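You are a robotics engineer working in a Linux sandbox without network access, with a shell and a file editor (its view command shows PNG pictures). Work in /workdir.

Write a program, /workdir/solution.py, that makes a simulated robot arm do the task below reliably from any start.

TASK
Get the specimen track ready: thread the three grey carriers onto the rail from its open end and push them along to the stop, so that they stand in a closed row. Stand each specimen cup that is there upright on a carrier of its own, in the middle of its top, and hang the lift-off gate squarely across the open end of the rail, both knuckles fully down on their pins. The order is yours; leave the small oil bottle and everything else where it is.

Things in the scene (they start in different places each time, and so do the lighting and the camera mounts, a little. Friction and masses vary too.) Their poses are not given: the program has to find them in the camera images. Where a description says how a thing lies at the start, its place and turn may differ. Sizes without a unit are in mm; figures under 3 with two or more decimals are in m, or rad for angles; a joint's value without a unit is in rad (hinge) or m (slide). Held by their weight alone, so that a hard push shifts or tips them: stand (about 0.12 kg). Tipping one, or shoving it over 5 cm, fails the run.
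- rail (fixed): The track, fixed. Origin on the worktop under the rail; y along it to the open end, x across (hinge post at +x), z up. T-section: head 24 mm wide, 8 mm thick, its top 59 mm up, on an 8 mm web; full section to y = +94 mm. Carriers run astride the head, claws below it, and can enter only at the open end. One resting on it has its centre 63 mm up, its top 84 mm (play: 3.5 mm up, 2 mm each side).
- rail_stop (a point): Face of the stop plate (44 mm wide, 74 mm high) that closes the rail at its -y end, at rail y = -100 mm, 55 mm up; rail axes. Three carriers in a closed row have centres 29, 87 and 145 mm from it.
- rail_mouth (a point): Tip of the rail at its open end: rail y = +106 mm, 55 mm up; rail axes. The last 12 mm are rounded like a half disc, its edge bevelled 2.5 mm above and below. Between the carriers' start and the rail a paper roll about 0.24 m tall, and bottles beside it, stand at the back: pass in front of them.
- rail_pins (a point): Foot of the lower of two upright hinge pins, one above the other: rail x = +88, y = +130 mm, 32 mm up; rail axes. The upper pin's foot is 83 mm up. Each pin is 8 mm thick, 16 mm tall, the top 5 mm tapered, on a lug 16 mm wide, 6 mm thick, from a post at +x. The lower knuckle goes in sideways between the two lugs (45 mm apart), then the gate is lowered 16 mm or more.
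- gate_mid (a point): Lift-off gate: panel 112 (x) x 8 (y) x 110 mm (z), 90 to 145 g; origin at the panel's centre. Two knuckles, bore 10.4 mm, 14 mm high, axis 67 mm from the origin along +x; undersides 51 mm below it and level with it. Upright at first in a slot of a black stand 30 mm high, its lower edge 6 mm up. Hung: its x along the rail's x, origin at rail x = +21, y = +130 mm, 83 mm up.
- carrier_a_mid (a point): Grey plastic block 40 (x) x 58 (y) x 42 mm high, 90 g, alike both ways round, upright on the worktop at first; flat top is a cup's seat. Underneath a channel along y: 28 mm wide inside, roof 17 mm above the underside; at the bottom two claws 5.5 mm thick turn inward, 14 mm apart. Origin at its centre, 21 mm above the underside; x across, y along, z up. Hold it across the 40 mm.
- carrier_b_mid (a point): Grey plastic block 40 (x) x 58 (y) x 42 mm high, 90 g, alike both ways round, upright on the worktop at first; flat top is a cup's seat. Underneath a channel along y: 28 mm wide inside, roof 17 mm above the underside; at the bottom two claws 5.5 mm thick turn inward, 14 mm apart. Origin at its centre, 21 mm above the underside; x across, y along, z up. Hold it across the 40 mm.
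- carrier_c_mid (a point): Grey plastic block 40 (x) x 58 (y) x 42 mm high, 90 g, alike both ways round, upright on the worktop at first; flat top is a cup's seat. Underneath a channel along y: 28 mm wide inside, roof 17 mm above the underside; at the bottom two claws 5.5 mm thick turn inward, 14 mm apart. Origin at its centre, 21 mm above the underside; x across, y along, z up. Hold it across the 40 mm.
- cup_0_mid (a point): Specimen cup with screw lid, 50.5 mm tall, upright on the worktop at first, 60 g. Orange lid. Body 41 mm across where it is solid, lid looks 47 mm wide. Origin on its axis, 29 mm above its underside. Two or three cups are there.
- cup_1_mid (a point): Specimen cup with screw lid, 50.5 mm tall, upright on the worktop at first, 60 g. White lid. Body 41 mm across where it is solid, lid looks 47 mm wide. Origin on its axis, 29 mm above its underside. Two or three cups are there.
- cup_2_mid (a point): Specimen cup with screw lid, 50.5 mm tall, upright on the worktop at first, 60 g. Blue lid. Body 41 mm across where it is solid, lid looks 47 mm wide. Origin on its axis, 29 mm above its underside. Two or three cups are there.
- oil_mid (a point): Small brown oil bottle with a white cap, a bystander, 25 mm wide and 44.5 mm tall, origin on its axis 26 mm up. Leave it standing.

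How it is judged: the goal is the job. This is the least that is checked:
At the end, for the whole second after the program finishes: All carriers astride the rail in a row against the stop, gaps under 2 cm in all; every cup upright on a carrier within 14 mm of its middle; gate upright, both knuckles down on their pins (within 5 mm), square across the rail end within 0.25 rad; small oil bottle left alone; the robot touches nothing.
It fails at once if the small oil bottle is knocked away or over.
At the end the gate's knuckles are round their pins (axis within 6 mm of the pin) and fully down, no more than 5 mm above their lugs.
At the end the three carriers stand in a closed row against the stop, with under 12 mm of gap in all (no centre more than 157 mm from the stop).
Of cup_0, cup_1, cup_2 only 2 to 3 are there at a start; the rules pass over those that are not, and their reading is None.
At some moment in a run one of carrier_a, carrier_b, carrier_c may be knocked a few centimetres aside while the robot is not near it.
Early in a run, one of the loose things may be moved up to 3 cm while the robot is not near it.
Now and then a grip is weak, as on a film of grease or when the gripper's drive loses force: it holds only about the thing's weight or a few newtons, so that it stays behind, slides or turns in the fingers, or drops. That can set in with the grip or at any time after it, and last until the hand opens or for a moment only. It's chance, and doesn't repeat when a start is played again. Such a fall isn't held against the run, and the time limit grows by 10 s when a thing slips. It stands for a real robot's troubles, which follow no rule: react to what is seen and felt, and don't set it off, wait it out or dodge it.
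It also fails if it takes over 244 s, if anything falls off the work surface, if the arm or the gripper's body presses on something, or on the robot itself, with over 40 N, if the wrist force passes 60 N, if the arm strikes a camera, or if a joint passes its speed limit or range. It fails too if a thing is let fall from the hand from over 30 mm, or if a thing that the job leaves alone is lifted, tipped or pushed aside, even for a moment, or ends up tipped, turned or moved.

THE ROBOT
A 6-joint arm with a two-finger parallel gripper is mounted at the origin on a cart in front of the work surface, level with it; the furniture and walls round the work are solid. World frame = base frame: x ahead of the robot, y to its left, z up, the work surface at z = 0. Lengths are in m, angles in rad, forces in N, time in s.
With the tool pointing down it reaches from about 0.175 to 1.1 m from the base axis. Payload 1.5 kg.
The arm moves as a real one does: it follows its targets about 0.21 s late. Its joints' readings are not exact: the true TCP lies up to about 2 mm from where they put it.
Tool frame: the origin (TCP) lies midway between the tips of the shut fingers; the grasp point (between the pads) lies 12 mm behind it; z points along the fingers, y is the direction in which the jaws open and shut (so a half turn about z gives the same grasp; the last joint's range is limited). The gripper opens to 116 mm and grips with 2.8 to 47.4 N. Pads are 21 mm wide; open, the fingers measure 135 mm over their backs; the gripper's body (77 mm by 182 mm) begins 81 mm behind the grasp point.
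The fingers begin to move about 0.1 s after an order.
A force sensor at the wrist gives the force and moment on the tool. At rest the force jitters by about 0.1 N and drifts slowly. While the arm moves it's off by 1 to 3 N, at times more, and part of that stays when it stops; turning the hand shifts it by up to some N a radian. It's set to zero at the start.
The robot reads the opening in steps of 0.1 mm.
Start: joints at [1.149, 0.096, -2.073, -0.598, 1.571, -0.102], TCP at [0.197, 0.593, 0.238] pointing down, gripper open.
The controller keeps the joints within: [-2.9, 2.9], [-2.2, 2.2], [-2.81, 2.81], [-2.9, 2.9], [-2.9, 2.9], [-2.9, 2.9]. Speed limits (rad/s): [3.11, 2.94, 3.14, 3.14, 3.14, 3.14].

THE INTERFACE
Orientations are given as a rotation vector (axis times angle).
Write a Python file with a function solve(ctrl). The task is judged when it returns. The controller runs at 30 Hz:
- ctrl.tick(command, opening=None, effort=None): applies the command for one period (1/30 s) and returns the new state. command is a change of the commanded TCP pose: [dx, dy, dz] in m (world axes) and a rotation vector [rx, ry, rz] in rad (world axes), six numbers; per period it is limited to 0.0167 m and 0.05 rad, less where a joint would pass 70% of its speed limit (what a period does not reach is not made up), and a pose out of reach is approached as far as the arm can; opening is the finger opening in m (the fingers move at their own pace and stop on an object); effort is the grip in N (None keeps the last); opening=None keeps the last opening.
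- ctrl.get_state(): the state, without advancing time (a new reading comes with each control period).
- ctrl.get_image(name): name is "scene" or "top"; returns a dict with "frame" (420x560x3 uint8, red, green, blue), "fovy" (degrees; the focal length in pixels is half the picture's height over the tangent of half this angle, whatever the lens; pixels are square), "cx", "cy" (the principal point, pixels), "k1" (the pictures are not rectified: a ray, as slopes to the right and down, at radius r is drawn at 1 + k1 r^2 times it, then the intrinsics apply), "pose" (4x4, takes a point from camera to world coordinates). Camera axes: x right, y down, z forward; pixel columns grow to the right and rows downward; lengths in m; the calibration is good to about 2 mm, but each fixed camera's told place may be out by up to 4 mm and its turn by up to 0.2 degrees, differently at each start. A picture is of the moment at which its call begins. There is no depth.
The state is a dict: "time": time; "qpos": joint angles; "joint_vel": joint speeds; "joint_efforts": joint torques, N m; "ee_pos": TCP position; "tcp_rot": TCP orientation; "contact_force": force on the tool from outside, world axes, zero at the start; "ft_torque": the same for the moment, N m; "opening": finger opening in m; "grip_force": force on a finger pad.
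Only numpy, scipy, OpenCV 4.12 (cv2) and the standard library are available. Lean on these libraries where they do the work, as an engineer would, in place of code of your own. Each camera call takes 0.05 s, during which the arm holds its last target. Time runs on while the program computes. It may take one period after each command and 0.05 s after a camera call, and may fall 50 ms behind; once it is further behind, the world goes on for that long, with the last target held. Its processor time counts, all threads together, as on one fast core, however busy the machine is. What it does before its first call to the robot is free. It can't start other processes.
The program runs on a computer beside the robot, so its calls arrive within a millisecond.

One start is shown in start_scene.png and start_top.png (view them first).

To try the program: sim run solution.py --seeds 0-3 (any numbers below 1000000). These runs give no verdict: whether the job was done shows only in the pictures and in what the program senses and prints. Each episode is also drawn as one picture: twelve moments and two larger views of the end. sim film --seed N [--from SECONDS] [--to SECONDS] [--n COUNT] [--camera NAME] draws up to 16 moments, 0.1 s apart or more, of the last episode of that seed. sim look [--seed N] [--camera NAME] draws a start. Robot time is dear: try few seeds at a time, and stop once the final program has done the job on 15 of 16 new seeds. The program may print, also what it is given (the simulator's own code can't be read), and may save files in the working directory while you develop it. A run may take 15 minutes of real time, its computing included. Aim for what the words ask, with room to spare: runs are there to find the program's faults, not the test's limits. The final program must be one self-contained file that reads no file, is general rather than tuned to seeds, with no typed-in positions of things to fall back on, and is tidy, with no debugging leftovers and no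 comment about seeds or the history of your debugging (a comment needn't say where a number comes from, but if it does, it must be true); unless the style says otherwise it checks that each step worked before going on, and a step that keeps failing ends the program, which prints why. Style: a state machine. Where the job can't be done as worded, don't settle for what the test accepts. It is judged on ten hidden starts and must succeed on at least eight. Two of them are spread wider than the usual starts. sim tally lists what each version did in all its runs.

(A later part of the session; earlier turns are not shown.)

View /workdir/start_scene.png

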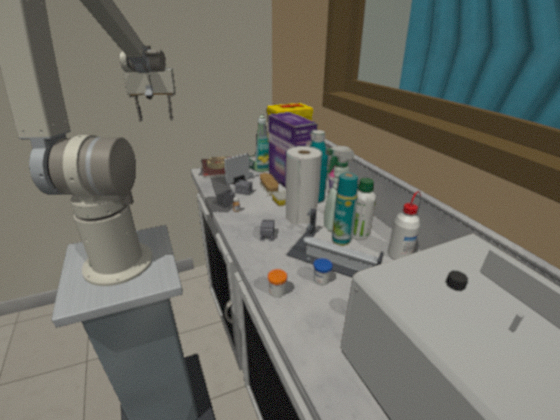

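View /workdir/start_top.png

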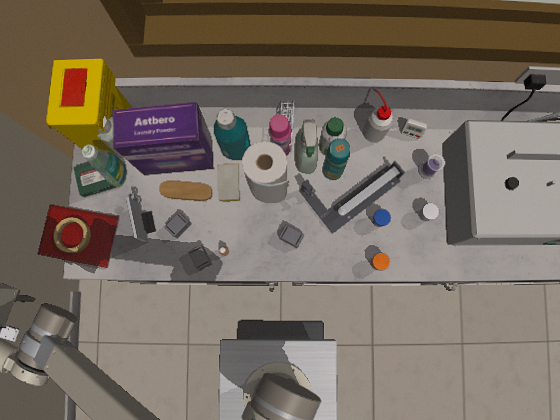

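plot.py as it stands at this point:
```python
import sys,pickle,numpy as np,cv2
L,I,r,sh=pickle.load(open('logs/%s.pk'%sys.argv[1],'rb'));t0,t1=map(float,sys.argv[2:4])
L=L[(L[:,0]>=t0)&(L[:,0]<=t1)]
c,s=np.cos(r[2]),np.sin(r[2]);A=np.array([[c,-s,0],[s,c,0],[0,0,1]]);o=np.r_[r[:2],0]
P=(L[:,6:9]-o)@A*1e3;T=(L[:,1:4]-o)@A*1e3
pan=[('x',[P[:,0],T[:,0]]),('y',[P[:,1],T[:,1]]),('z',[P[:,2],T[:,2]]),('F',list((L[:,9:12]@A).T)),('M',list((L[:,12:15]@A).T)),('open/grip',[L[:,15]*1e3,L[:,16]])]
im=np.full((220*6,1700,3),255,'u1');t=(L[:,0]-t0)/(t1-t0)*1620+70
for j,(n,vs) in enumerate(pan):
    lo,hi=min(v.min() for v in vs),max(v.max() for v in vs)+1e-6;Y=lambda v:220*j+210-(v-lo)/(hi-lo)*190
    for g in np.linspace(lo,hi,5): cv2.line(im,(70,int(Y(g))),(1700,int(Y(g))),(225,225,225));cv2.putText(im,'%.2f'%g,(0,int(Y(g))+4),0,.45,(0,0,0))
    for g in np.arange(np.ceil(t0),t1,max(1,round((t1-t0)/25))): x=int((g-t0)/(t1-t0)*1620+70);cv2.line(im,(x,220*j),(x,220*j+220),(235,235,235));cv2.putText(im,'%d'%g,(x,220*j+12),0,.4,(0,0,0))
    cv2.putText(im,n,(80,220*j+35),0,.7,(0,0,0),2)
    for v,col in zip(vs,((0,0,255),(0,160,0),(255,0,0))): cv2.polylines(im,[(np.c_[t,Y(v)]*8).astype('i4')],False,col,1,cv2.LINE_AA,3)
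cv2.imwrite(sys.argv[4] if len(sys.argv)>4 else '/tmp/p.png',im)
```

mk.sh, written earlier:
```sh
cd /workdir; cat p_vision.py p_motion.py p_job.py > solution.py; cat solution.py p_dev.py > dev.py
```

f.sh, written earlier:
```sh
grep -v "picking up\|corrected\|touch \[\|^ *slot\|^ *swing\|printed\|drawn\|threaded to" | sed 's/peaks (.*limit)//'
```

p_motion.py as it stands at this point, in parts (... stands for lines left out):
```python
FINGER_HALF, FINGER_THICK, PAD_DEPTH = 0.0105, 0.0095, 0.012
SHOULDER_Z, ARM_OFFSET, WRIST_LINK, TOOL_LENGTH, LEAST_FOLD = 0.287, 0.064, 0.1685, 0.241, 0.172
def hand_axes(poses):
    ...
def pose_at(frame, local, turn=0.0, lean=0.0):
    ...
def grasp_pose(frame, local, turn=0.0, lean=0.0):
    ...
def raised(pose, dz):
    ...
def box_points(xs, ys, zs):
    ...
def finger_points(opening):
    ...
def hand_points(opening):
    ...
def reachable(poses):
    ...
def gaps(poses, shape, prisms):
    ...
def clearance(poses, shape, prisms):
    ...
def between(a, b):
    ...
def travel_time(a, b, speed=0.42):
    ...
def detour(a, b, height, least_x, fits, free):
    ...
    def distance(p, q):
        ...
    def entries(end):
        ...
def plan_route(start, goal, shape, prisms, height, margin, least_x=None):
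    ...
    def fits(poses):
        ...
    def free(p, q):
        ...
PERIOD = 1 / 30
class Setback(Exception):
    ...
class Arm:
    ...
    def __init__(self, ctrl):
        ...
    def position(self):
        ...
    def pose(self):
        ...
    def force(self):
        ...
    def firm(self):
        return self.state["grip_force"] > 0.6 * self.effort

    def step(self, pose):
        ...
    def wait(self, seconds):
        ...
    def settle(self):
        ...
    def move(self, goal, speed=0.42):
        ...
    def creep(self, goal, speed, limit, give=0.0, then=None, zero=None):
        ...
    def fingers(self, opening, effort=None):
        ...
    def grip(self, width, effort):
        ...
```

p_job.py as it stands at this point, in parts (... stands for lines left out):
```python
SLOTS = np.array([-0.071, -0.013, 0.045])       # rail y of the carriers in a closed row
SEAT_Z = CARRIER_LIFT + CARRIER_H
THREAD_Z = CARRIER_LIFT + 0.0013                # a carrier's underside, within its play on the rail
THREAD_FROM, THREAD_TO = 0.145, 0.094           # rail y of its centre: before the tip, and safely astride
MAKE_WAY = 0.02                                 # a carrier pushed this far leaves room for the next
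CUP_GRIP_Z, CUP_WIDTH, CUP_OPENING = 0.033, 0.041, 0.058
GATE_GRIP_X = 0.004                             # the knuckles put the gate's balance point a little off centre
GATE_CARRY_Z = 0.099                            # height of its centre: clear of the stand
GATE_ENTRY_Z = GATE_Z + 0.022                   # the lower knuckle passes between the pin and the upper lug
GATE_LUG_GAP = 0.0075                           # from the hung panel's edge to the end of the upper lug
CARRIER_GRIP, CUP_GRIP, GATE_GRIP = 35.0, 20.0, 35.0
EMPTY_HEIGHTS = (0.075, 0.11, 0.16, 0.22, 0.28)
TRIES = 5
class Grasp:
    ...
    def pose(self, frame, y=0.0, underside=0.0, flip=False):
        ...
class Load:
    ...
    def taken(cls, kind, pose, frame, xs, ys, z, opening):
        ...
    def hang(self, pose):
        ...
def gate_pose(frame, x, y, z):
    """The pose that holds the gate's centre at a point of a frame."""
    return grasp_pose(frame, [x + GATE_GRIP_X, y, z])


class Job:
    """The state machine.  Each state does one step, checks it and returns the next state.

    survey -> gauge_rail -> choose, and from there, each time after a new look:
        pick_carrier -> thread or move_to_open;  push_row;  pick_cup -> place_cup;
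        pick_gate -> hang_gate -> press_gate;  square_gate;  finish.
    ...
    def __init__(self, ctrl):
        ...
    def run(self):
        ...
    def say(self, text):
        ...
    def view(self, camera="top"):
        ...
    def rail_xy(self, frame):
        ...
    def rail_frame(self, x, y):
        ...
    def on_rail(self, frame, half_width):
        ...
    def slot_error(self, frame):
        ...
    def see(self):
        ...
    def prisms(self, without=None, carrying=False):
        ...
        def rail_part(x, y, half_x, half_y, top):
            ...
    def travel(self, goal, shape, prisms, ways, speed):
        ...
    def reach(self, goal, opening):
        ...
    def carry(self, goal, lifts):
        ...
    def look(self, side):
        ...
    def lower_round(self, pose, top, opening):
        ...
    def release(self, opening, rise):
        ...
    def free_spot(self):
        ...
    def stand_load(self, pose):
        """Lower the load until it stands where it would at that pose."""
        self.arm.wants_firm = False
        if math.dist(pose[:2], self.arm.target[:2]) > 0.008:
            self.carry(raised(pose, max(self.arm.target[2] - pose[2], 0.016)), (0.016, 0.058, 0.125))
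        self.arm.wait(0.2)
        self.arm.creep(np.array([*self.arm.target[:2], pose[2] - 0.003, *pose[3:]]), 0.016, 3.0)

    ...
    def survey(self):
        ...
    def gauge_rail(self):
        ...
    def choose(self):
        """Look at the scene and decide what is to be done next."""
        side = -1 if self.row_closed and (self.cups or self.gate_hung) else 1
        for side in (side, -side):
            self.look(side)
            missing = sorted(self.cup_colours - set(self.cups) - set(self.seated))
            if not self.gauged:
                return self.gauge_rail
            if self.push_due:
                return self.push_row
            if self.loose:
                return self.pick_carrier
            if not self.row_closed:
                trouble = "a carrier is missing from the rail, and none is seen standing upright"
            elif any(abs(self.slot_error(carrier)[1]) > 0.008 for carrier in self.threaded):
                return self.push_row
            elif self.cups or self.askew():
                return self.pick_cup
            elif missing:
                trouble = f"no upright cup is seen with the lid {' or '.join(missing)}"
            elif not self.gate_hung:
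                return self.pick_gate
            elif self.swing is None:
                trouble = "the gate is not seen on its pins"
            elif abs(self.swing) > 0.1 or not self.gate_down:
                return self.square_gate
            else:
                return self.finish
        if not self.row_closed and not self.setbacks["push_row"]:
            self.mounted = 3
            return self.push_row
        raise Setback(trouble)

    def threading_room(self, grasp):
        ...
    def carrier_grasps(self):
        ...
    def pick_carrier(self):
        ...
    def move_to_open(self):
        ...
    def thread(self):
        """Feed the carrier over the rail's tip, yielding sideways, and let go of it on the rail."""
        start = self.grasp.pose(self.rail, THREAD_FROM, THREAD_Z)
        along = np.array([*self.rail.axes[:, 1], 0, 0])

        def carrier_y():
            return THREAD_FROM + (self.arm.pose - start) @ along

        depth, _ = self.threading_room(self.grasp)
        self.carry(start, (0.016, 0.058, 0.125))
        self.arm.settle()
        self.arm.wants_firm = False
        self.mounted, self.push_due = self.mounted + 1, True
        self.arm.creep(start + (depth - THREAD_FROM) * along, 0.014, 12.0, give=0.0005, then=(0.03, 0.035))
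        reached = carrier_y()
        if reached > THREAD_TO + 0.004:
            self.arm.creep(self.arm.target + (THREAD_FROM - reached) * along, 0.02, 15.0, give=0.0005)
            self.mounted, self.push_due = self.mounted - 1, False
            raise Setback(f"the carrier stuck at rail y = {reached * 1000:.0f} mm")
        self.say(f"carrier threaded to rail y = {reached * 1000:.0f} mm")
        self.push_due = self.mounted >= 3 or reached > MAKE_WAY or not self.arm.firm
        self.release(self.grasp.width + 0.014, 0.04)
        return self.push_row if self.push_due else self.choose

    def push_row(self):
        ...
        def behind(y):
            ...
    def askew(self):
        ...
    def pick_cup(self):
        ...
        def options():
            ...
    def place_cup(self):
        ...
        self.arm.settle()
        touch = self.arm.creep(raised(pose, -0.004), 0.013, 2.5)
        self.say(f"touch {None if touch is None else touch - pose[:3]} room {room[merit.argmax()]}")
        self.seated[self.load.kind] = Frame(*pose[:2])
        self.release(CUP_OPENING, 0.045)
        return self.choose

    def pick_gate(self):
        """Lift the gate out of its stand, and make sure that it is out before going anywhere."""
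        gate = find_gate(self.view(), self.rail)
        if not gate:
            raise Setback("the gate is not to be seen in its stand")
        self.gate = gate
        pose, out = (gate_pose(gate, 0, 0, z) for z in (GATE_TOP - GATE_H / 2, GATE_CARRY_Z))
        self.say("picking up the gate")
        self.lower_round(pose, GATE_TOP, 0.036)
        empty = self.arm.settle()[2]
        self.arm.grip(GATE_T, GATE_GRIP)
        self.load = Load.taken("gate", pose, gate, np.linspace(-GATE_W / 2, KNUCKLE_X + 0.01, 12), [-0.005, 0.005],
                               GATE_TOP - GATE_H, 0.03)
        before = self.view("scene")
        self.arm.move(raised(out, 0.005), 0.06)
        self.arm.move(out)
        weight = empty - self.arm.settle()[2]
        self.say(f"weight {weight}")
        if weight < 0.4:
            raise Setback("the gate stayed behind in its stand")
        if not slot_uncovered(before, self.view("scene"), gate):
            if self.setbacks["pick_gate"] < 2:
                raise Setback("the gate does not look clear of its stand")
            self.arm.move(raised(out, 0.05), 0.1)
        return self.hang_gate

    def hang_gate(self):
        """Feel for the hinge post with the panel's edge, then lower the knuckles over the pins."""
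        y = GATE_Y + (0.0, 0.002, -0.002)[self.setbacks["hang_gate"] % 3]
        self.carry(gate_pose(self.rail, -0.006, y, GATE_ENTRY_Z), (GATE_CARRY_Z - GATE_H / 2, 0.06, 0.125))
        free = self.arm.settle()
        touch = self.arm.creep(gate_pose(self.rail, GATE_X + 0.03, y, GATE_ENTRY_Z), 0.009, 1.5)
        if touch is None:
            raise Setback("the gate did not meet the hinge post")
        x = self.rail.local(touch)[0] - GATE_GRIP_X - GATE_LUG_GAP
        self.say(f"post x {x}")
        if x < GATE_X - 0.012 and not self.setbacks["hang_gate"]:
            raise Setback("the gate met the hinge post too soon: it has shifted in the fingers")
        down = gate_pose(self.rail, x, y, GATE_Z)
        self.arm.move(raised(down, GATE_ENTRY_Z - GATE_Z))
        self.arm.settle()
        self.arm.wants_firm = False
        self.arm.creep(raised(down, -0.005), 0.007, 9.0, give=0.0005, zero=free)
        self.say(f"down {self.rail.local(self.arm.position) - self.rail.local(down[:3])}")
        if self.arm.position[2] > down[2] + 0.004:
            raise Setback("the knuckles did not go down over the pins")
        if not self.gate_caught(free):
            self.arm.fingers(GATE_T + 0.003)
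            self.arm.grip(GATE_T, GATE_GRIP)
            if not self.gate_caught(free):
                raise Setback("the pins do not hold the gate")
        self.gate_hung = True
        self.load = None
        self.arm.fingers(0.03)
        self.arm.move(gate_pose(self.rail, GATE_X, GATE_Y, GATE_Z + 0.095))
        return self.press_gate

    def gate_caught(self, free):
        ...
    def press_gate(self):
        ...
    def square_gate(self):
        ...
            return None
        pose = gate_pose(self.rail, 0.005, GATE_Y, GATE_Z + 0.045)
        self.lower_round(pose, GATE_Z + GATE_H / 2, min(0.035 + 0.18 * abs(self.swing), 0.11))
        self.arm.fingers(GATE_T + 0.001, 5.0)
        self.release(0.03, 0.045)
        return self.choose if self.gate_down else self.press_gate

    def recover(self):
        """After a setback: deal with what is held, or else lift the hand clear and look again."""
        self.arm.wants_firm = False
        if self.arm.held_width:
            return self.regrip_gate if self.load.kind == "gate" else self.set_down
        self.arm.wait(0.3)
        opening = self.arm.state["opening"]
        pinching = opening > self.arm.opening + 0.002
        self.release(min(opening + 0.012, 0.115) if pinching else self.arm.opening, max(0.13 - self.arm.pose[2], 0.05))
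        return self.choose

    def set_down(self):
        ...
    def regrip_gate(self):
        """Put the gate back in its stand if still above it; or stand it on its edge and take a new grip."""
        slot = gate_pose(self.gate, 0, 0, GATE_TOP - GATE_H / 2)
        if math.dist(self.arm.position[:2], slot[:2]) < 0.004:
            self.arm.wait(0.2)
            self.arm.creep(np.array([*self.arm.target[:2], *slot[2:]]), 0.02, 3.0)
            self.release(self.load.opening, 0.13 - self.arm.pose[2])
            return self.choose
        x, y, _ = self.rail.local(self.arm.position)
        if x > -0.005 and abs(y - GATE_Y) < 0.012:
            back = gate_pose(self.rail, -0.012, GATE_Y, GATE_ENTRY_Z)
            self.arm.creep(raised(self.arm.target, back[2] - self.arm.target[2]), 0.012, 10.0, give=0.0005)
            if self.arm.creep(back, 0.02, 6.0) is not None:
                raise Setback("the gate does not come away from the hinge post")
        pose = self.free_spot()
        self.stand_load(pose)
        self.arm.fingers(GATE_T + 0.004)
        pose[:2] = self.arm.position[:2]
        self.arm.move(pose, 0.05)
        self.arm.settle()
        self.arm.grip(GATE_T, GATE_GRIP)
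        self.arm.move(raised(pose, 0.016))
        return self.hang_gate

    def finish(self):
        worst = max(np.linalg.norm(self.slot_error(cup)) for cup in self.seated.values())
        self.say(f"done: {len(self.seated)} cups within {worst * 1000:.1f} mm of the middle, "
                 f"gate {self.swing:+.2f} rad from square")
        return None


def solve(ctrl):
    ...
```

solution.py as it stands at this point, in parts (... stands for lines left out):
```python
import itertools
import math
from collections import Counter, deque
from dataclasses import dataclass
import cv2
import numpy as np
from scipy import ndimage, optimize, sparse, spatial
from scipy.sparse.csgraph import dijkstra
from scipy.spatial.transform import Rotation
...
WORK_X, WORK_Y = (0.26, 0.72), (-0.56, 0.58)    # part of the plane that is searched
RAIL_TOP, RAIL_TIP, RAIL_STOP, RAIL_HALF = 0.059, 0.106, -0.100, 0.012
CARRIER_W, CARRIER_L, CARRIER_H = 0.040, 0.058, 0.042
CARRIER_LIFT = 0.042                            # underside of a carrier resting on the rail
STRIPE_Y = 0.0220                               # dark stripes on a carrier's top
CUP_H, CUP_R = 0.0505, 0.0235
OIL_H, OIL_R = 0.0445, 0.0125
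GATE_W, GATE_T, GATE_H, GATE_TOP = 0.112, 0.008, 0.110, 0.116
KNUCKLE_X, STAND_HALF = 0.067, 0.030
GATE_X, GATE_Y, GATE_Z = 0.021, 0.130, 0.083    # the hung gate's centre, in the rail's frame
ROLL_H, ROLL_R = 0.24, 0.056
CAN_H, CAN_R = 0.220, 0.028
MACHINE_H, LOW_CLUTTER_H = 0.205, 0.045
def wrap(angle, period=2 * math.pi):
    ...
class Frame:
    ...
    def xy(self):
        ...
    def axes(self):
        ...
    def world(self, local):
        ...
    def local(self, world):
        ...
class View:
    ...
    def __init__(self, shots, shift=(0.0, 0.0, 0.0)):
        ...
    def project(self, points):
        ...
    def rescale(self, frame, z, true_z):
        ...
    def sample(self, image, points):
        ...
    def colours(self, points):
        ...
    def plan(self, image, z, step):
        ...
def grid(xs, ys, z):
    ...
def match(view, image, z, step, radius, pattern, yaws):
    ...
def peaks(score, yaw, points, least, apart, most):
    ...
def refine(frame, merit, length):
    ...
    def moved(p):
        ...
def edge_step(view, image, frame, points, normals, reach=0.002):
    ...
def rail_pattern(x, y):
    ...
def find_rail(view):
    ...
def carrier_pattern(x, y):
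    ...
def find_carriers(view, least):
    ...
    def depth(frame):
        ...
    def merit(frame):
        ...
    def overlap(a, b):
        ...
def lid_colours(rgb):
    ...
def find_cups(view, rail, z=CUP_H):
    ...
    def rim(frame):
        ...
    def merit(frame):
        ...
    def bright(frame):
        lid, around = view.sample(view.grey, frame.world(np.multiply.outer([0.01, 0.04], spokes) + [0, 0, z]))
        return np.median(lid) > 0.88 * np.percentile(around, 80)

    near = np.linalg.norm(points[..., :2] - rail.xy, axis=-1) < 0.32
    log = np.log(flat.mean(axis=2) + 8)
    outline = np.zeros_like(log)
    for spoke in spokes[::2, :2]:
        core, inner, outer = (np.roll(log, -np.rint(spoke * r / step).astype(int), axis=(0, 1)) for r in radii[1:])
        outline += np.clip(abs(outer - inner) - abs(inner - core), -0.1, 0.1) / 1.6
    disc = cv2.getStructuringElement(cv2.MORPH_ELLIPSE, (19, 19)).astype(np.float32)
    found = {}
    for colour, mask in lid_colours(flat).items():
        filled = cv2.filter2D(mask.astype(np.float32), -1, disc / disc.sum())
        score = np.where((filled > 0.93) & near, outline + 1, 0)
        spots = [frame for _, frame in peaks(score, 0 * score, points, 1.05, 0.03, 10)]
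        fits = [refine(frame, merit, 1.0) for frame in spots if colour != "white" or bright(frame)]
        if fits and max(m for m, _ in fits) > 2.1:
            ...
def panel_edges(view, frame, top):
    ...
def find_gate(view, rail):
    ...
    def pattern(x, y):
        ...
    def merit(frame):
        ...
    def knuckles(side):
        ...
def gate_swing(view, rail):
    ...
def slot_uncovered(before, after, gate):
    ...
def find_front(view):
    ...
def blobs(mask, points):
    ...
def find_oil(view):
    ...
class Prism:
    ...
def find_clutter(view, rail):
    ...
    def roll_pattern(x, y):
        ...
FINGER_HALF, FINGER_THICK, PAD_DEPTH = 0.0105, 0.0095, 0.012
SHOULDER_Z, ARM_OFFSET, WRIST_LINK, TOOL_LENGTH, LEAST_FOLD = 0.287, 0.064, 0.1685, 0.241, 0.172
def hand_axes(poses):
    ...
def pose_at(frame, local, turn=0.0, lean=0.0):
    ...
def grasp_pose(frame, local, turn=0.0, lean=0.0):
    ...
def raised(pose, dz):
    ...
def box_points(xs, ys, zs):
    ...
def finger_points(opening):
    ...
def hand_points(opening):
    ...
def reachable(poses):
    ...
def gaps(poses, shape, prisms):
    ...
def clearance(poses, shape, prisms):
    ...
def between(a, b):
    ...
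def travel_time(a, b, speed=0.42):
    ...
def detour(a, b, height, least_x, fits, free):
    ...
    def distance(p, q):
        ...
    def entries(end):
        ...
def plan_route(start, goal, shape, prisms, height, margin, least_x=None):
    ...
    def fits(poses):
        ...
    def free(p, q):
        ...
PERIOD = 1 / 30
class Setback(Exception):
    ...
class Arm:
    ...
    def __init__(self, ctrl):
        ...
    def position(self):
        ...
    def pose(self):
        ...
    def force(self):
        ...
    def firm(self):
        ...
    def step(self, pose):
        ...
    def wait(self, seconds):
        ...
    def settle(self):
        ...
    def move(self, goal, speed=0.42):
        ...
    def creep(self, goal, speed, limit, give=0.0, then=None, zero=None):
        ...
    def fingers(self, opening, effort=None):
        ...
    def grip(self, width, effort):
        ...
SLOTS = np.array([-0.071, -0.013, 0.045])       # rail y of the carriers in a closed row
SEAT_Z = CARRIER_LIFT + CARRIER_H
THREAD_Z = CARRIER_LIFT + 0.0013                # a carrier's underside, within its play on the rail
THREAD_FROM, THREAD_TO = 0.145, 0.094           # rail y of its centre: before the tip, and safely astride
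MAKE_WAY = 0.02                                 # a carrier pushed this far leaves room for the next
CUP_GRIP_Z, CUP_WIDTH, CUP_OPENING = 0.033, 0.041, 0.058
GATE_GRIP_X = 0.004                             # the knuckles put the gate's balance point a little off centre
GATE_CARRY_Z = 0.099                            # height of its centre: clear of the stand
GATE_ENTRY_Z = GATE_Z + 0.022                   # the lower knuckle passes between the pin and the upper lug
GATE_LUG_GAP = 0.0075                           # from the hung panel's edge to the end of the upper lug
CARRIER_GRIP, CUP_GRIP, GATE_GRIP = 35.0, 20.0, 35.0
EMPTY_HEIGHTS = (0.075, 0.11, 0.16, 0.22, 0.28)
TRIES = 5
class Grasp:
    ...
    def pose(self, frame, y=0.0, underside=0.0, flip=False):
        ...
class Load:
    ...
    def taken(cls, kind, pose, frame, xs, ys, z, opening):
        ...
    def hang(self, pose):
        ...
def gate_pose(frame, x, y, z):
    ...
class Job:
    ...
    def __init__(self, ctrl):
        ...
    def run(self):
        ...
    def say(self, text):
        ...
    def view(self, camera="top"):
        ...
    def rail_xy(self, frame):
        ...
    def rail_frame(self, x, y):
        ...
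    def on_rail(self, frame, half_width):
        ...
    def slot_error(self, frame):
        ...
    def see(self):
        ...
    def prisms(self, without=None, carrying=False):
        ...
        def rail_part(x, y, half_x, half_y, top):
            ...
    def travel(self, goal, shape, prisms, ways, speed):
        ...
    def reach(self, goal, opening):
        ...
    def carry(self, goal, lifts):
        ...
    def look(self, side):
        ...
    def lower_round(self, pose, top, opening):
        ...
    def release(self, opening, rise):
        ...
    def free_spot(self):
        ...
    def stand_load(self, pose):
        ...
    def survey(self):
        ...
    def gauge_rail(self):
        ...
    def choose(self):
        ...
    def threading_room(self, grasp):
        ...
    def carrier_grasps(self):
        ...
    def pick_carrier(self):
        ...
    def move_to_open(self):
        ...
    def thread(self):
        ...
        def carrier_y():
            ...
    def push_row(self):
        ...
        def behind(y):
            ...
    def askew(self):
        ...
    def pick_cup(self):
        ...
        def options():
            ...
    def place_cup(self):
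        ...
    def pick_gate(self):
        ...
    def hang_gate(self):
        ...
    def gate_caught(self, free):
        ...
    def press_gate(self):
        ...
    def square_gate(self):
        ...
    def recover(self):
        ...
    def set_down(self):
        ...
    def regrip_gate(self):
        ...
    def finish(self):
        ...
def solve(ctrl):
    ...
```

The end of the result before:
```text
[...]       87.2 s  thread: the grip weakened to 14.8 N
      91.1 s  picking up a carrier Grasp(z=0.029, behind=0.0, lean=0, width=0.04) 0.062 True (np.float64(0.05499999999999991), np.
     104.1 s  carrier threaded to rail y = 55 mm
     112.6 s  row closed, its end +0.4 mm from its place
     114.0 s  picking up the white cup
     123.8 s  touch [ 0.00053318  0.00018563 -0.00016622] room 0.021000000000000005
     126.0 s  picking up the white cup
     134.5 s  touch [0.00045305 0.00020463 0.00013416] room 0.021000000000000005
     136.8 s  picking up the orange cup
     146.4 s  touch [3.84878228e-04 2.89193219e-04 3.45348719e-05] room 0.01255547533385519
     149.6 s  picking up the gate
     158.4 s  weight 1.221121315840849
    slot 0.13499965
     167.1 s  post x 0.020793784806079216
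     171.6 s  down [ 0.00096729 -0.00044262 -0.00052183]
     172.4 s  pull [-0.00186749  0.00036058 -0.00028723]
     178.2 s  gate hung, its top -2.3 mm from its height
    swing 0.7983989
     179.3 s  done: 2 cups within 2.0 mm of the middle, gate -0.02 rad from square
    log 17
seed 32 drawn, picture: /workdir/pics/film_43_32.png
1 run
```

```bash
cd /workdir; python3 plot.py 16 139 156; sim film --seed 33 --from 141 --to 164 --n 12 --camera scene; python3 - <<'E'
from solution import *
import pickle
out=[]
for k in (12,16):
    L,I,r,sh=pickle.load(open('/workdir/logs/%d.pk'%k,'rb'))
    for n,s,im in I[-2:]:
        v=View([im],sh*(n=='top'));R=Frame(*r)
        if n=='top':
            xs=np.arange(.14,-.07,-.0004);ys=np.arange(.19,0.05,-.0004);P=grid(xs,ys,.138)
        else:
            xs=np.arange(.19,-.02,-.0004);ys=np.arange(-.07,.14,.0004);G=grid(xs,ys,.13);P=G[:,[1,2,0]]
        out.append(v.sample(v.grey,R.world(P)).reshape(len(xs),-1)[:520])
cv2.imwrite('/tmp/a.png',np.hstack(out).clip(0,255).astype('u1'))
E
```

View /tmp/p.png

View /tmp/a.png

```text
picture: /workdir/pics/part_1_33.png
```

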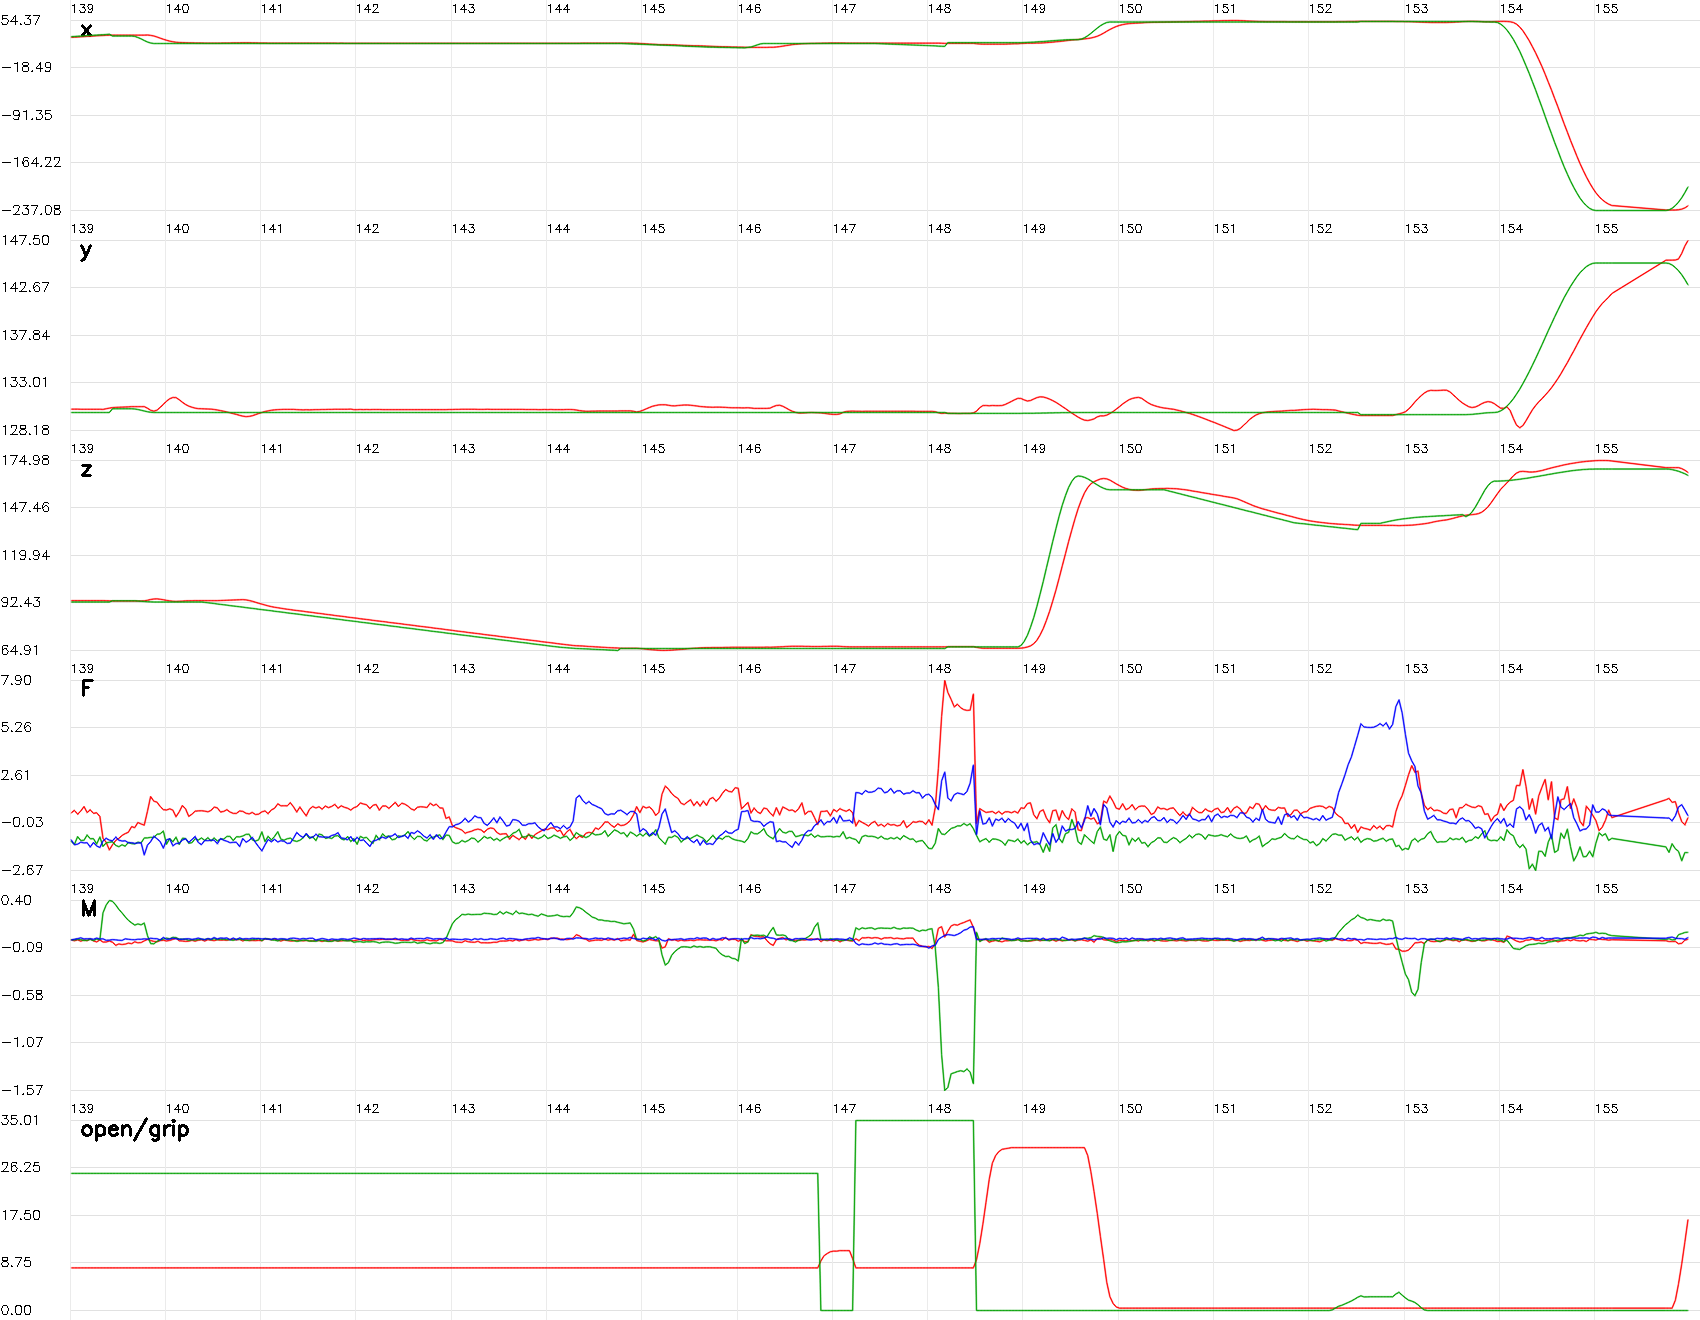

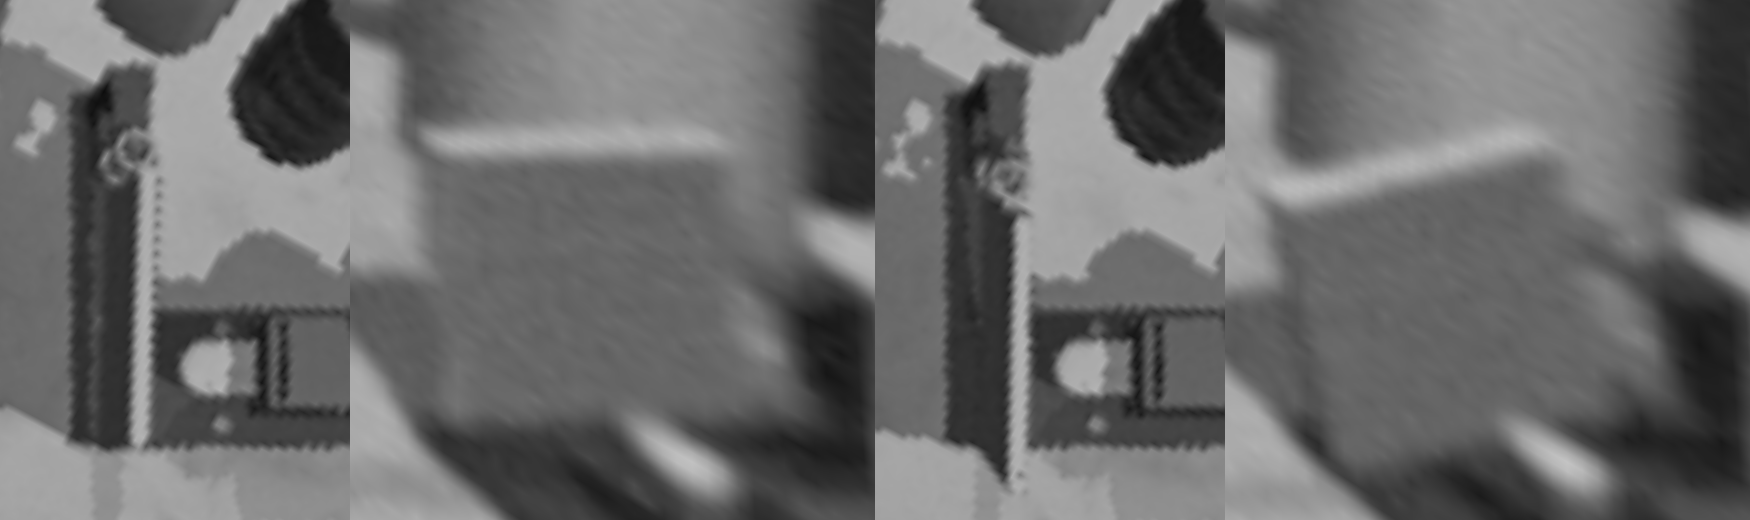

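```bash
cd /workdir; cat > t8.py <<'E'
import pickle,numpy as np,sys
n=0;lo=[]
for k in range(int(sys.argv[1]),int(sys.argv[2])+1):
    L=pickle.load(open('logs/%d.pk'%k,'rb'))[0];h=L[:,-1]>0
    e=np.flatnonzero(np.diff(np.r_[0,h,0]))
    for a,b in zip(e[::2],e[1::2]):
        g=L[a:b,16];eff=20 if .0405<L[a,-1]<.045 else (45 if g.max()>43 else 35);n+=1
        if g.min()<.95*eff:
            i=np.argmax(g<.95*eff);print('log',k,'w%.0f'%(L[a,-1]*1e3),'t %.1f onset +%.1f'%(L[a,0],L[a+i,0]-L[a,0]),'min %.2f end %.2f'%(g.min()/eff,g[-1]/eff),'low for %.1f of %.1f'%((g<.95*eff).sum()/30,(b-a-i)/30))
        else: lo.append(g.min()/eff)
print(n,'grips; others min',min(lo))
E
python3 t8.py 0 17
```

```text
log 0 w40 t 16.5 onset +1.1 min 0.37 end 0.37 low for 9.4 of 9.4
log 0 w41 t 88.6 onset +0.1 min 0.00 end 0.00 low for 0.4 of 0.4
log 2 w40 t 21.4 onset +0.0 min 0.17 end 0.17 low for 0.9 of 0.9
log 5 w40 t 39.5 onset +0.0 min 0.62 end 0.62 low for 9.6 of 9.6
log 8 w40 t 20.4 onset +0.2 min 0.27 end 1.00 low for 0.1 of 1.3
log 8 w41 t 108.0 onset +0.1 min 0.13 end 0.13 low for 1.4 of 1.4
log 14 w41 t 105.1 onset +0.1 min 0.49 end 0.49 low for 1.6 of 1.6
log 16 w41 t 102.6 onset +0.1 min 0.41 end 0.41 low for 1.6 of 1.6
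log 16 w8 t 129.1 onset +0.0 min 0.72 end 0.72 low for 17.4 of 17.4
log 17 w40 t 58.1 onset +0.0 min 0.17 end 0.17 low for 1.1 of 1.1
log 17 w40 t 87.2 onset +0.1 min 0.18 end 0.18 low for 1.4 of 1.4
126 grips; others min 0.9916688203811646
```

```bash
cd /workdir; python3 - <<'E'
def rep(a,b):
    global s
    assert s.count(a)==1,(s.count(a),a)
    s=s.replace(a,b)
def between(a,b,new):
    global s
    i=s.index(a);j=s.index(b,i);s=s[:i]+new+s[j:]
s=open('p_motion.py').read()
rep("> 0.6 * self.effort","> 0.93 * self.effort")
open('p_motion.py','w').write(s)
s=open('p_job.py').read()
rep('''        self.arm.grip(GATE_T, GATE_GRIP)
        self.load = Load.taken("gate", pose, gate, np.linspace(-GATE_W / 2, KNUCKLE_X + 0.01, 12), [-0.005, 0.005],
                               GATE_TOP - GATE_H, 0.03)
''','''        self.grip_gate()
''')
rep('''    def pick_gate(self):''','''    def grip_gate(self):
        self.arm.grip(GATE_T, GATE_GRIP)
        xs = np.linspace(-GATE_W / 2, KNUCKLE_X + 0.01, 12) - GATE_GRIP_X
        self.load = Load("gate", box_points(xs, [-0.005, 0.005], [PAD_DEPTH - GATE_H / 2]), 0.03)

    def pick_gate(self):''')
between("        self.arm.wants_firm = False\n        self.arm.creep(raised(down","    def recover",'''        touch = self.arm.creep(raised(down, -0.005), 0.007, 9.0, give=0.0005, zero=free)
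        if touch is None or touch[2] > down[2] + 0.004:
            raise Setback("the knuckles did not come to rest on their lugs")
        if self.arm.creep(self.arm.target - [*(0.006 * self.rail.axes[:, 0]), 0, 0], 0.006, 3.0, zero=free) is None:
            raise Setback("the pins do not hold the gate against a pull")
        self.gate_hung, self.load = True, None
        self.arm.fingers(0.03)
        self.arm.move(gate_pose(self.rail, GATE_X, GATE_Y, GATE_Z + 0.095))
        return self.press_gate

    def feel_gate_top(self, x, above, force):
        """How far the hung gate's top edge is above its proper height at rail x, pressed with the shut fingers."""
        top = pose_at(self.rail, [x, GATE_Y, GATE_Z + GATE_H / 2])
        self.arm.opening = 0.0
        self.arm.move(raised(top, above))
        self.arm.settle()
        touch = self.arm.creep(raised(top, -0.014), 0.014, force, then=(above - 0.004, 0.007))
        self.arm.creep(raised(self.arm.target, 0.004), 0.012, 20.0)
        self.arm.move(raised(top, max(self.arm.target[2] - top[2], 0.012)))
        return -math.inf if touch is None else touch[2] - top[2]

    def press_gate(self):
        """Press the gate home near its hinge.  On both pins and fully down, its top is level and at its height."""
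        near = self.feel_gate_top(0.052, 0.02, 6.0)
        self.gate_down = -0.007 < near < 0.0015
        if not self.gate_down:
            raise Setback(f"the gate's top is {near * 1000:+.1f} mm from its height")
        droop = near - self.feel_gate_top(-0.005, 0.012, 2.0)
        self.gate_down = droop < 0.007
        if not self.gate_down:
            raise Setback("the gate hangs askew, on one pin only")
        self.say(f"gate hung: top {near * 1000:+.1f} mm from its height, {droop * 1000:.1f} mm lower at the free end")
        return self.choose

    def square_gate(self):
        """Shut the fingers lightly on the hung gate, which swings it square."""
        self.setbacks["square_gate"] += 1
        if self.setbacks["square_gate"] > 2:
            self.say("giving up: the gate does not look square after two corrections")
            return None
        pose = gate_pose(self.rail, 0.005, GATE_Y, GATE_Z + 0.045)
        self.lower_round(pose, GATE_Z + GATE_H / 2, min(0.035 + 0.18 * abs(self.swing), 0.11))
        self.arm.fingers(GATE_T + 0.001, 5.0)
        self.release(0.03, 0.045)
        return self.choose

    def unhang_gate(self):
        """Take hold of a gate that does not sit on both pins, to hang it anew."""
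        pose = gate_pose(self.rail, GATE_X - 0.006, GATE_Y, GATE_Z - 0.004)
        self.lower_round(pose, GATE_Z + GATE_H / 2 + 0.005, min(0.035 + 0.18 * abs(self.swing), 0.11))
        self.grip_gate()
        self.gate_hung = False
        return self.regrip_gate

''')
rep('''            elif abs(self.swing) > 0.1 or not self.gate_down:
''','''            elif not self.gate_down:
                return self.unhang_gate
            elif abs(self.swing) > 0.1:
''')
between("        if x > -0.005 and abs(y - GATE_Y) < 0.012:","    def finish",'''        if x > -0.005 and abs(y - GATE_Y) < 0.012:
            back = gate_pose(self.rail, -0.012, GATE_Y, GATE_ENTRY_Z)
            if not self.arm.firm and self.arm.position[2] < back[2] - 0.01:
                self.arm.fingers(GATE_T + 0.003)
                self.grip_gate()
            self.arm.wants_firm = False
            self.arm.creep(raised(self.arm.target, back[2] - self.arm.target[2]), 0.012, 15.0, give=0.0005)
            if self.arm.creep(back, 0.02, 6.0) is not None:
                raise Setback("the gate does not come away from the hinge post")
        pose = self.free_spot()
        self.stand_load(pose)
        self.arm.fingers(GATE_T + 0.004)
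        pose[:2] = self.arm.position[:2]
        self.arm.move(pose, 0.05)
        self.arm.settle()
        self.grip_gate()
        self.arm.move(raised(pose, 0.016))
        return self.hang_gate

''')
rep("pick_gate -> hang_gate -> press_gate;  square_gate;  finish.","pick_gate -> hang_gate -> press_gate;  square_gate;  unhang_gate -> regrip_gate;  finish.")
rep("        if x < GATE_X - 0.012 and not self.setbacks[\"hang_gate\"]:","        if x < GATE_X - 0.012 and not (self.setbacks[\"hang_gate\"] or self.setbacks[\"press_gate\"]):")
open('p_job.py','w').write(s)
E
sh mk.sh
cat > hB.py <<'E'
def HOOK(j):
    hang=j.hang_gate; n=[0]
    def hang_gate():
        global GATE_LUG_GAP
        n[0]+=1; GATE_LUG_GAP=.0125 if n[0]==1 else .0075
        return hang()
    j.hang_gate=hang_gate
E
cat > hD.py <<'E'
def HOOK(j):
    press=j.press_gate; n=[0]
    def press_gate():
        n[0]+=1; r=press()
        if n[0]==1: j.gate_down=False; raise Setback('FAKE askew')
        return r
    j.press_gate=press_gate
    th=j.thread; k=[0]; done=set(); step=j.arm.step
    def thread():
        k[0]+=1; return th()
    j.thread=thread
    def s(p):
        step(p)
        if j.load and j.load.kind=='carrier' and j.arm.held_width and 'a' not in done and j.rail.local(j.arm.position)[1]<.26 and j.arm.position[2]>.03:
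            done.add('a'); j.arm.opening=.06; j.arm.wants_firm=False
            for i in range(8): step(j.arm.target)
            j.arm.opening=0.0; j.say('FAKE drop at %.3f'%j.arm.position[2])
    j.arm.step=s
E
for h in B D; do cat dev.py h$h.py > dev$h.py; done
sim run devB.py --seeds 33 > rB.txt; sim run devD.py --seeds 32 > rD.txt; cat rB.txt rD.txt | sh f.sh
```

```text
seed 33: ran (169.2 s, 7.53 s of it while the program computed)
  : {'wrist_N': 14.04, 'joint_speed': 0.51}
      20.5 s  thread: the grip weakened to 14.9 N
      93.0 s  row closed, its end +0.4 mm from its place
     128.1 s  pick_gate: the grip weakened to 22.5 N
     139.6 s  weight 1.2901971285465634
     148.4 s  post x 0.015676489084618245
     166.1 s  gate hung: top -2.4 mm from its height, 2.5 mm lower at the free end
     167.3 s  done: 2 cups within 2.6 mm of the middle, gate -0.03 rad from square
    log 18
1 run
seed 32: ran (185.28 s, 6.92 s of it while the program computed)
  : {'wrist_N': 12.68, 'joint_speed': 0.49}
      21.6 s  FAKE drop at 0.049
      22.0 s  thread: it slipped out of the fingers
      84.7 s  row closed, its end +0.4 mm from its place
     119.9 s  weight 1.063993931824041
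     128.6 s  post x 0.020812346177953838
     143.6 s  gate hung: top -2.4 mm from its height, 2.5 mm lower at the free end
     143.6 s  press_gate: FAKE askew
     167.3 s  post x 0.015300306565239504
     182.3 s  gate hung: top -2.4 mm from its height, 2.4 mm lower at the free end
     183.3 s  done: 2 cups within 1.9 mm of the middle, gate -0.02 rad from square
    log 19
1 run
```

```bash
cd /workdir; cat > t9.py <<'E'
import solution as S
from solution import *
import pickle,sys,time
v=View(pickle.load(open('d/g3.pk','rb'))['top']);clutter=find_clutter(v,find_rail(v))
class C:
    def get_state(s): return dict(time=0,ee_pos=np.array([.197,.593,.238]),tcp_rot=np.array([2.546,1.839,0]),opening=.116,contact_force=np.zeros(3),grip_force=99)
def run(seed):
    g=np.random.default_rng(seed);U=g.uniform
    j=Job(C());j.clutter=list(clutter);j.front=.31;log=[];j.say=log.append
    pt=lambda f,r:gaps(np.array([f.x,f.y,0.001,0,0]),np.zeros((1,3)),P).min()>r
    while True:
        j.rail=Frame(U(.44,.575),U(-.33,-.21),U(.3,.8));P=clutter+[Prism(Frame(.655,-.07),.04,.03,0,.2)]
        if all(pt(j.rail_frame(x,y),.004) for x,y in [(.122,.13),(.12,.115),(.12,.145),(.03,.05),(.03,0),(-.03,-.1)]) and j.rail.world([-.03,.145,0])[0]>.32: break
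    j.gate=Frame(U(.35,.48),U(.3,.42),U(-.55,.55))
    def put(xr,yr,r):
        nonlocal P
        P=j.prisms()
        while True:
            f=Frame(U(*xr),U(*yr),U(0,3.14))
            if pt(f,r): return f
    for i in range(3): j.loose.append(put((.335,.5),(-.07,.37),.048))
    j.oil=put((.33,.45),(.06,.33),.035)
    for c in 'abc': f=put((.34,.61),(-.44,-.12),.036);j.cups[c]=Frame(f.x,f.y)
    a=j.arm;T=[0]
    def mv(p,speed=.42): T[0]+=travel_time(a.target,p,speed);a.target=np.array(p,float);a.state['ee_pos']=a.target[:3]
    def creep(goal,*x,**k): mv(goal)
    a.move=mv;a.creep=creep;a.wait=lambda s:0
    def fingers(o,e=None): a.opening=o;a.held_width=None
    def grip(w,e): a.opening=0;a.held_width=w
    a.fingers=fingers;a.grip=grip;j.see=lambda:0
    st='';t=time.time()
    try:
        j.look(1)
        while j.loose:
            st='pick';n=j.pick_carrier()
            if n==j.move_to_open:
                log.append('MOVE');st='move';pts=j.load.points;G=j.grasp;rel=j.release;box=[]
                j.release=lambda o,r:(box.append(a.target.copy()),rel(o,r));n();j.release=rel;p=box[0]
                c=p[:3]+hand_axes(p)@pts.mean(0);j.loose.append(Frame(c[0],c[1],p[3]+(math.pi/2 if G.width==CARRIER_W else 0)))
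            else:
                if j.grasp.width!=CARRIER_W: log.append('LENGTHWISE')
                st='thread'
                if n()==j.push_row: st='push';j.reach(pose_at(j.rail,[0,.173,.066]),0);mv(pose_at(j.rail,[0,.09,.066]));j.push_due=False
            st='look';j.look(1)
        j.row_closed=True
        while j.cups: j.look(-1);st='cup';j.pick_cup();st='place';j.place_cup()
        st='gate';j.look(1);p=gate_pose(j.gate,0,0,.061);j.lower_round(p,.116,.036);j.grip_gate();mv(raised(p,.038))
        st='carry gate';zs=[];a.move=lambda p,s=0:(zs.append(p[2]),mv(p))
        j.carry(gate_pose(j.rail,-.006,GATE_Y,GATE_ENTRY_Z),(.044,.06,.125));a.move=mv
        if max(zs)>.12: log.append('HIGH')
        j.load=None;j.gate_hung=True;mv(gate_pose(j.rail,GATE_X,GATE_Y,GATE_Z+.095));st='last';j.look(-1)
        res='ok'
    except Setback as e: res='FAIL %s %s'%(st,e)
    rooms=[float(l.split()[-1]) for l in log if l.startswith('touch')]
    print(seed,res,[l for l in log if l.isupper()],'rail %.2f %.2f %.2f'%(j.rail.x,j.rail.y,j.rail.yaw),'cuproom %.0f'%(min(rooms or [0])*1e3),'move %.0f cpu %.1f'%(T[0],time.time()-t),flush=True)
for s in range(int(sys.argv[1]),int(sys.argv[2])): run(s)
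E
for i in 0 1 2 3; do OMP_NUM_THREADS=1 OPENBLAS_NUM_THREADS=1 python3 t9.py $((i*30)) $((i*30+30)) > w$i.txt 2>&1 & done; wait; cat w?.txt | grep -c " ok"; cat w?.txt | grep -v " ok \[\]"; cat w?.txt | grep " ok" | grep -o "cuproom -*[0-9]*" | sort -k2 -n | head -4
cat > t10.py <<'E'
import pickle,numpy as np,types,sys
src=open('/workdir/solution.py').read().replace("        if fits and max(m for","        if colour=='white': D.append(sorted([round(float(m),2) for m,f in fits])[::-1][:2])\n        if fits and max(m for")
m=types.ModuleType('m');sys.modules['m']=m;m.D=[];exec(src,m.__dict__)
for k in (0,2,4,5,6,9,10,11,12,13,14):
    L,I,r,sh=pickle.load(open('logs/%d.pk'%k,'rb'));T=[i for i in I if i[0]=='top'];o=[]
    for j in range(0,len(T)-1,2):
        v=m.View([t[2] for t in T[j:j+2]],sh);m.D.clear();a=m.find_cups(v,m.Frame(*r));b=m.find_cups(v,m.Frame(*r),.1345)
        o.append(max(m.D,key=lambda d:d[:1]))
    print(k,'best',[d[0] if d else 0 for d in o],'2nd',max([d[1] for d in o if len(d)>1]or[0]))
E
python3 t10.py
```

```text
118
0 FAIL push found no free way [] rail 0.44 -0.23 0.76 cuproom 0 move 22 cpu 0.9
10 ok ['HIGH'] rail 0.57 -0.31 0.71 cuproom 12 move 57 cpu 1.5
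17 ok ['MOVE'] rail 0.49 -0.30 0.49 cuproom 12 move 64 cpu 1.6
32 FAIL thread found no free way [] rail 0.46 -0.26 0.49 cuproom 0 move 3 cpu 0.2
37 ok ['MOVE', 'MOVE'] rail 0.54 -0.25 0.33 cuproom 12 move 69 cpu 1.7
58 ok ['HIGH'] rail 0.48 -0.22 0.42 cuproom 12 move 54 cpu 1.6
59 ok ['HIGH'] rail 0.52 -0.23 0.36 cuproom 12 move 59 cpu 1.9
72 ok ['MOVE', 'HIGH'] rail 0.46 -0.24 0.46 cuproom 12 move 61 cpu 2.2
84 ok ['HIGH'] rail 0.54 -0.22 0.67 cuproom 16 move 56 cpu 1.7
93 ok ['MOVE'] rail 0.50 -0.25 0.33 cuproom 12 move 59 cpu 1.5
97 ok ['MOVE'] rail 0.53 -0.28 0.56 cuproom 21 move 59 cpu 1.1
100 ok ['HIGH'] rail 0.55 -0.26 0.44 cuproom 15 move 58 cpu 1.9
115 ok ['HIGH'] rail 0.53 -0.26 0.57 cuproom 12 move 55 cpu 1.8
cuproom 11
cuproom 12
cuproom 12
cuproom 12
0 best [3.0, 3.02, 3.0, 3.01, 3.02, 3.01, 3.02, 3.01, 3.07, 3.75, 3.75, 3.75, 3.75, 3.75, 3.75, 3.74, 3.74, 3.75, 3.74, 3.75, 3.75, 3.75, 3.75, 3.74, 3.74] 2nd 1.65
2 best [2.45, 2.48, 2.48, 2.47, 2.45, 2.46, 2.47, 2.45, 2.49, 2.45, 3.4, 3.4, 3.4, 3.4] 2nd 1.83
4 best [3.41, 3.4, 3.4, 3.4, 3.39, 3.4, 3.4, 3.39, 3.86, 3.87, 3.86] 2nd 1.68
5 best [3.14, 3.16, 3.15, 3.14, 3.15, 3.16, 3.16, 3.32, 3.31, 3.32, 3.32] 2nd 1.89
6 best [3.24, 3.25, 3.24, 3.23, 3.25, 3.25, 3.25, 4.05, 4.05, 4.05, 4.05] 2nd 1.7
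9 best [2.27, 2.3, 2.26, 2.29, 2.28, 2.28, 2.6, 2.6, 2.6, 2.6] 2nd 1.38
10 best [3.31, 3.31, 3.47, 3.47, 3.46, 3.47, 3.76, 3.75, 3.74, 3.75, 3.74] 2nd 1.71
11 best [3.25, 3.24, 3.25, 3.26, 3.25, 3.24, 3.25, 3.37, 3.37, 3.37, 3.37, 3.37] 2nd 1.61
12 best [2.31, 2.35, 2.32, 2.35, 2.59, 2.58, 2.76, 3.76, 3.77, 3.77] 2nd 2.13
13 best [3.43, 3.44, 3.45, 3.44, 3.44, 3.45, 3.45, 3.44, 4.1, 4.09, 4.1] 2nd 1.65
14 best [3.23, 3.23, 3.22, 3.23, 3.22, 3.22, 3.22, 3.23, 3.79, 3.79, 3.78] 2nd 1.64
```

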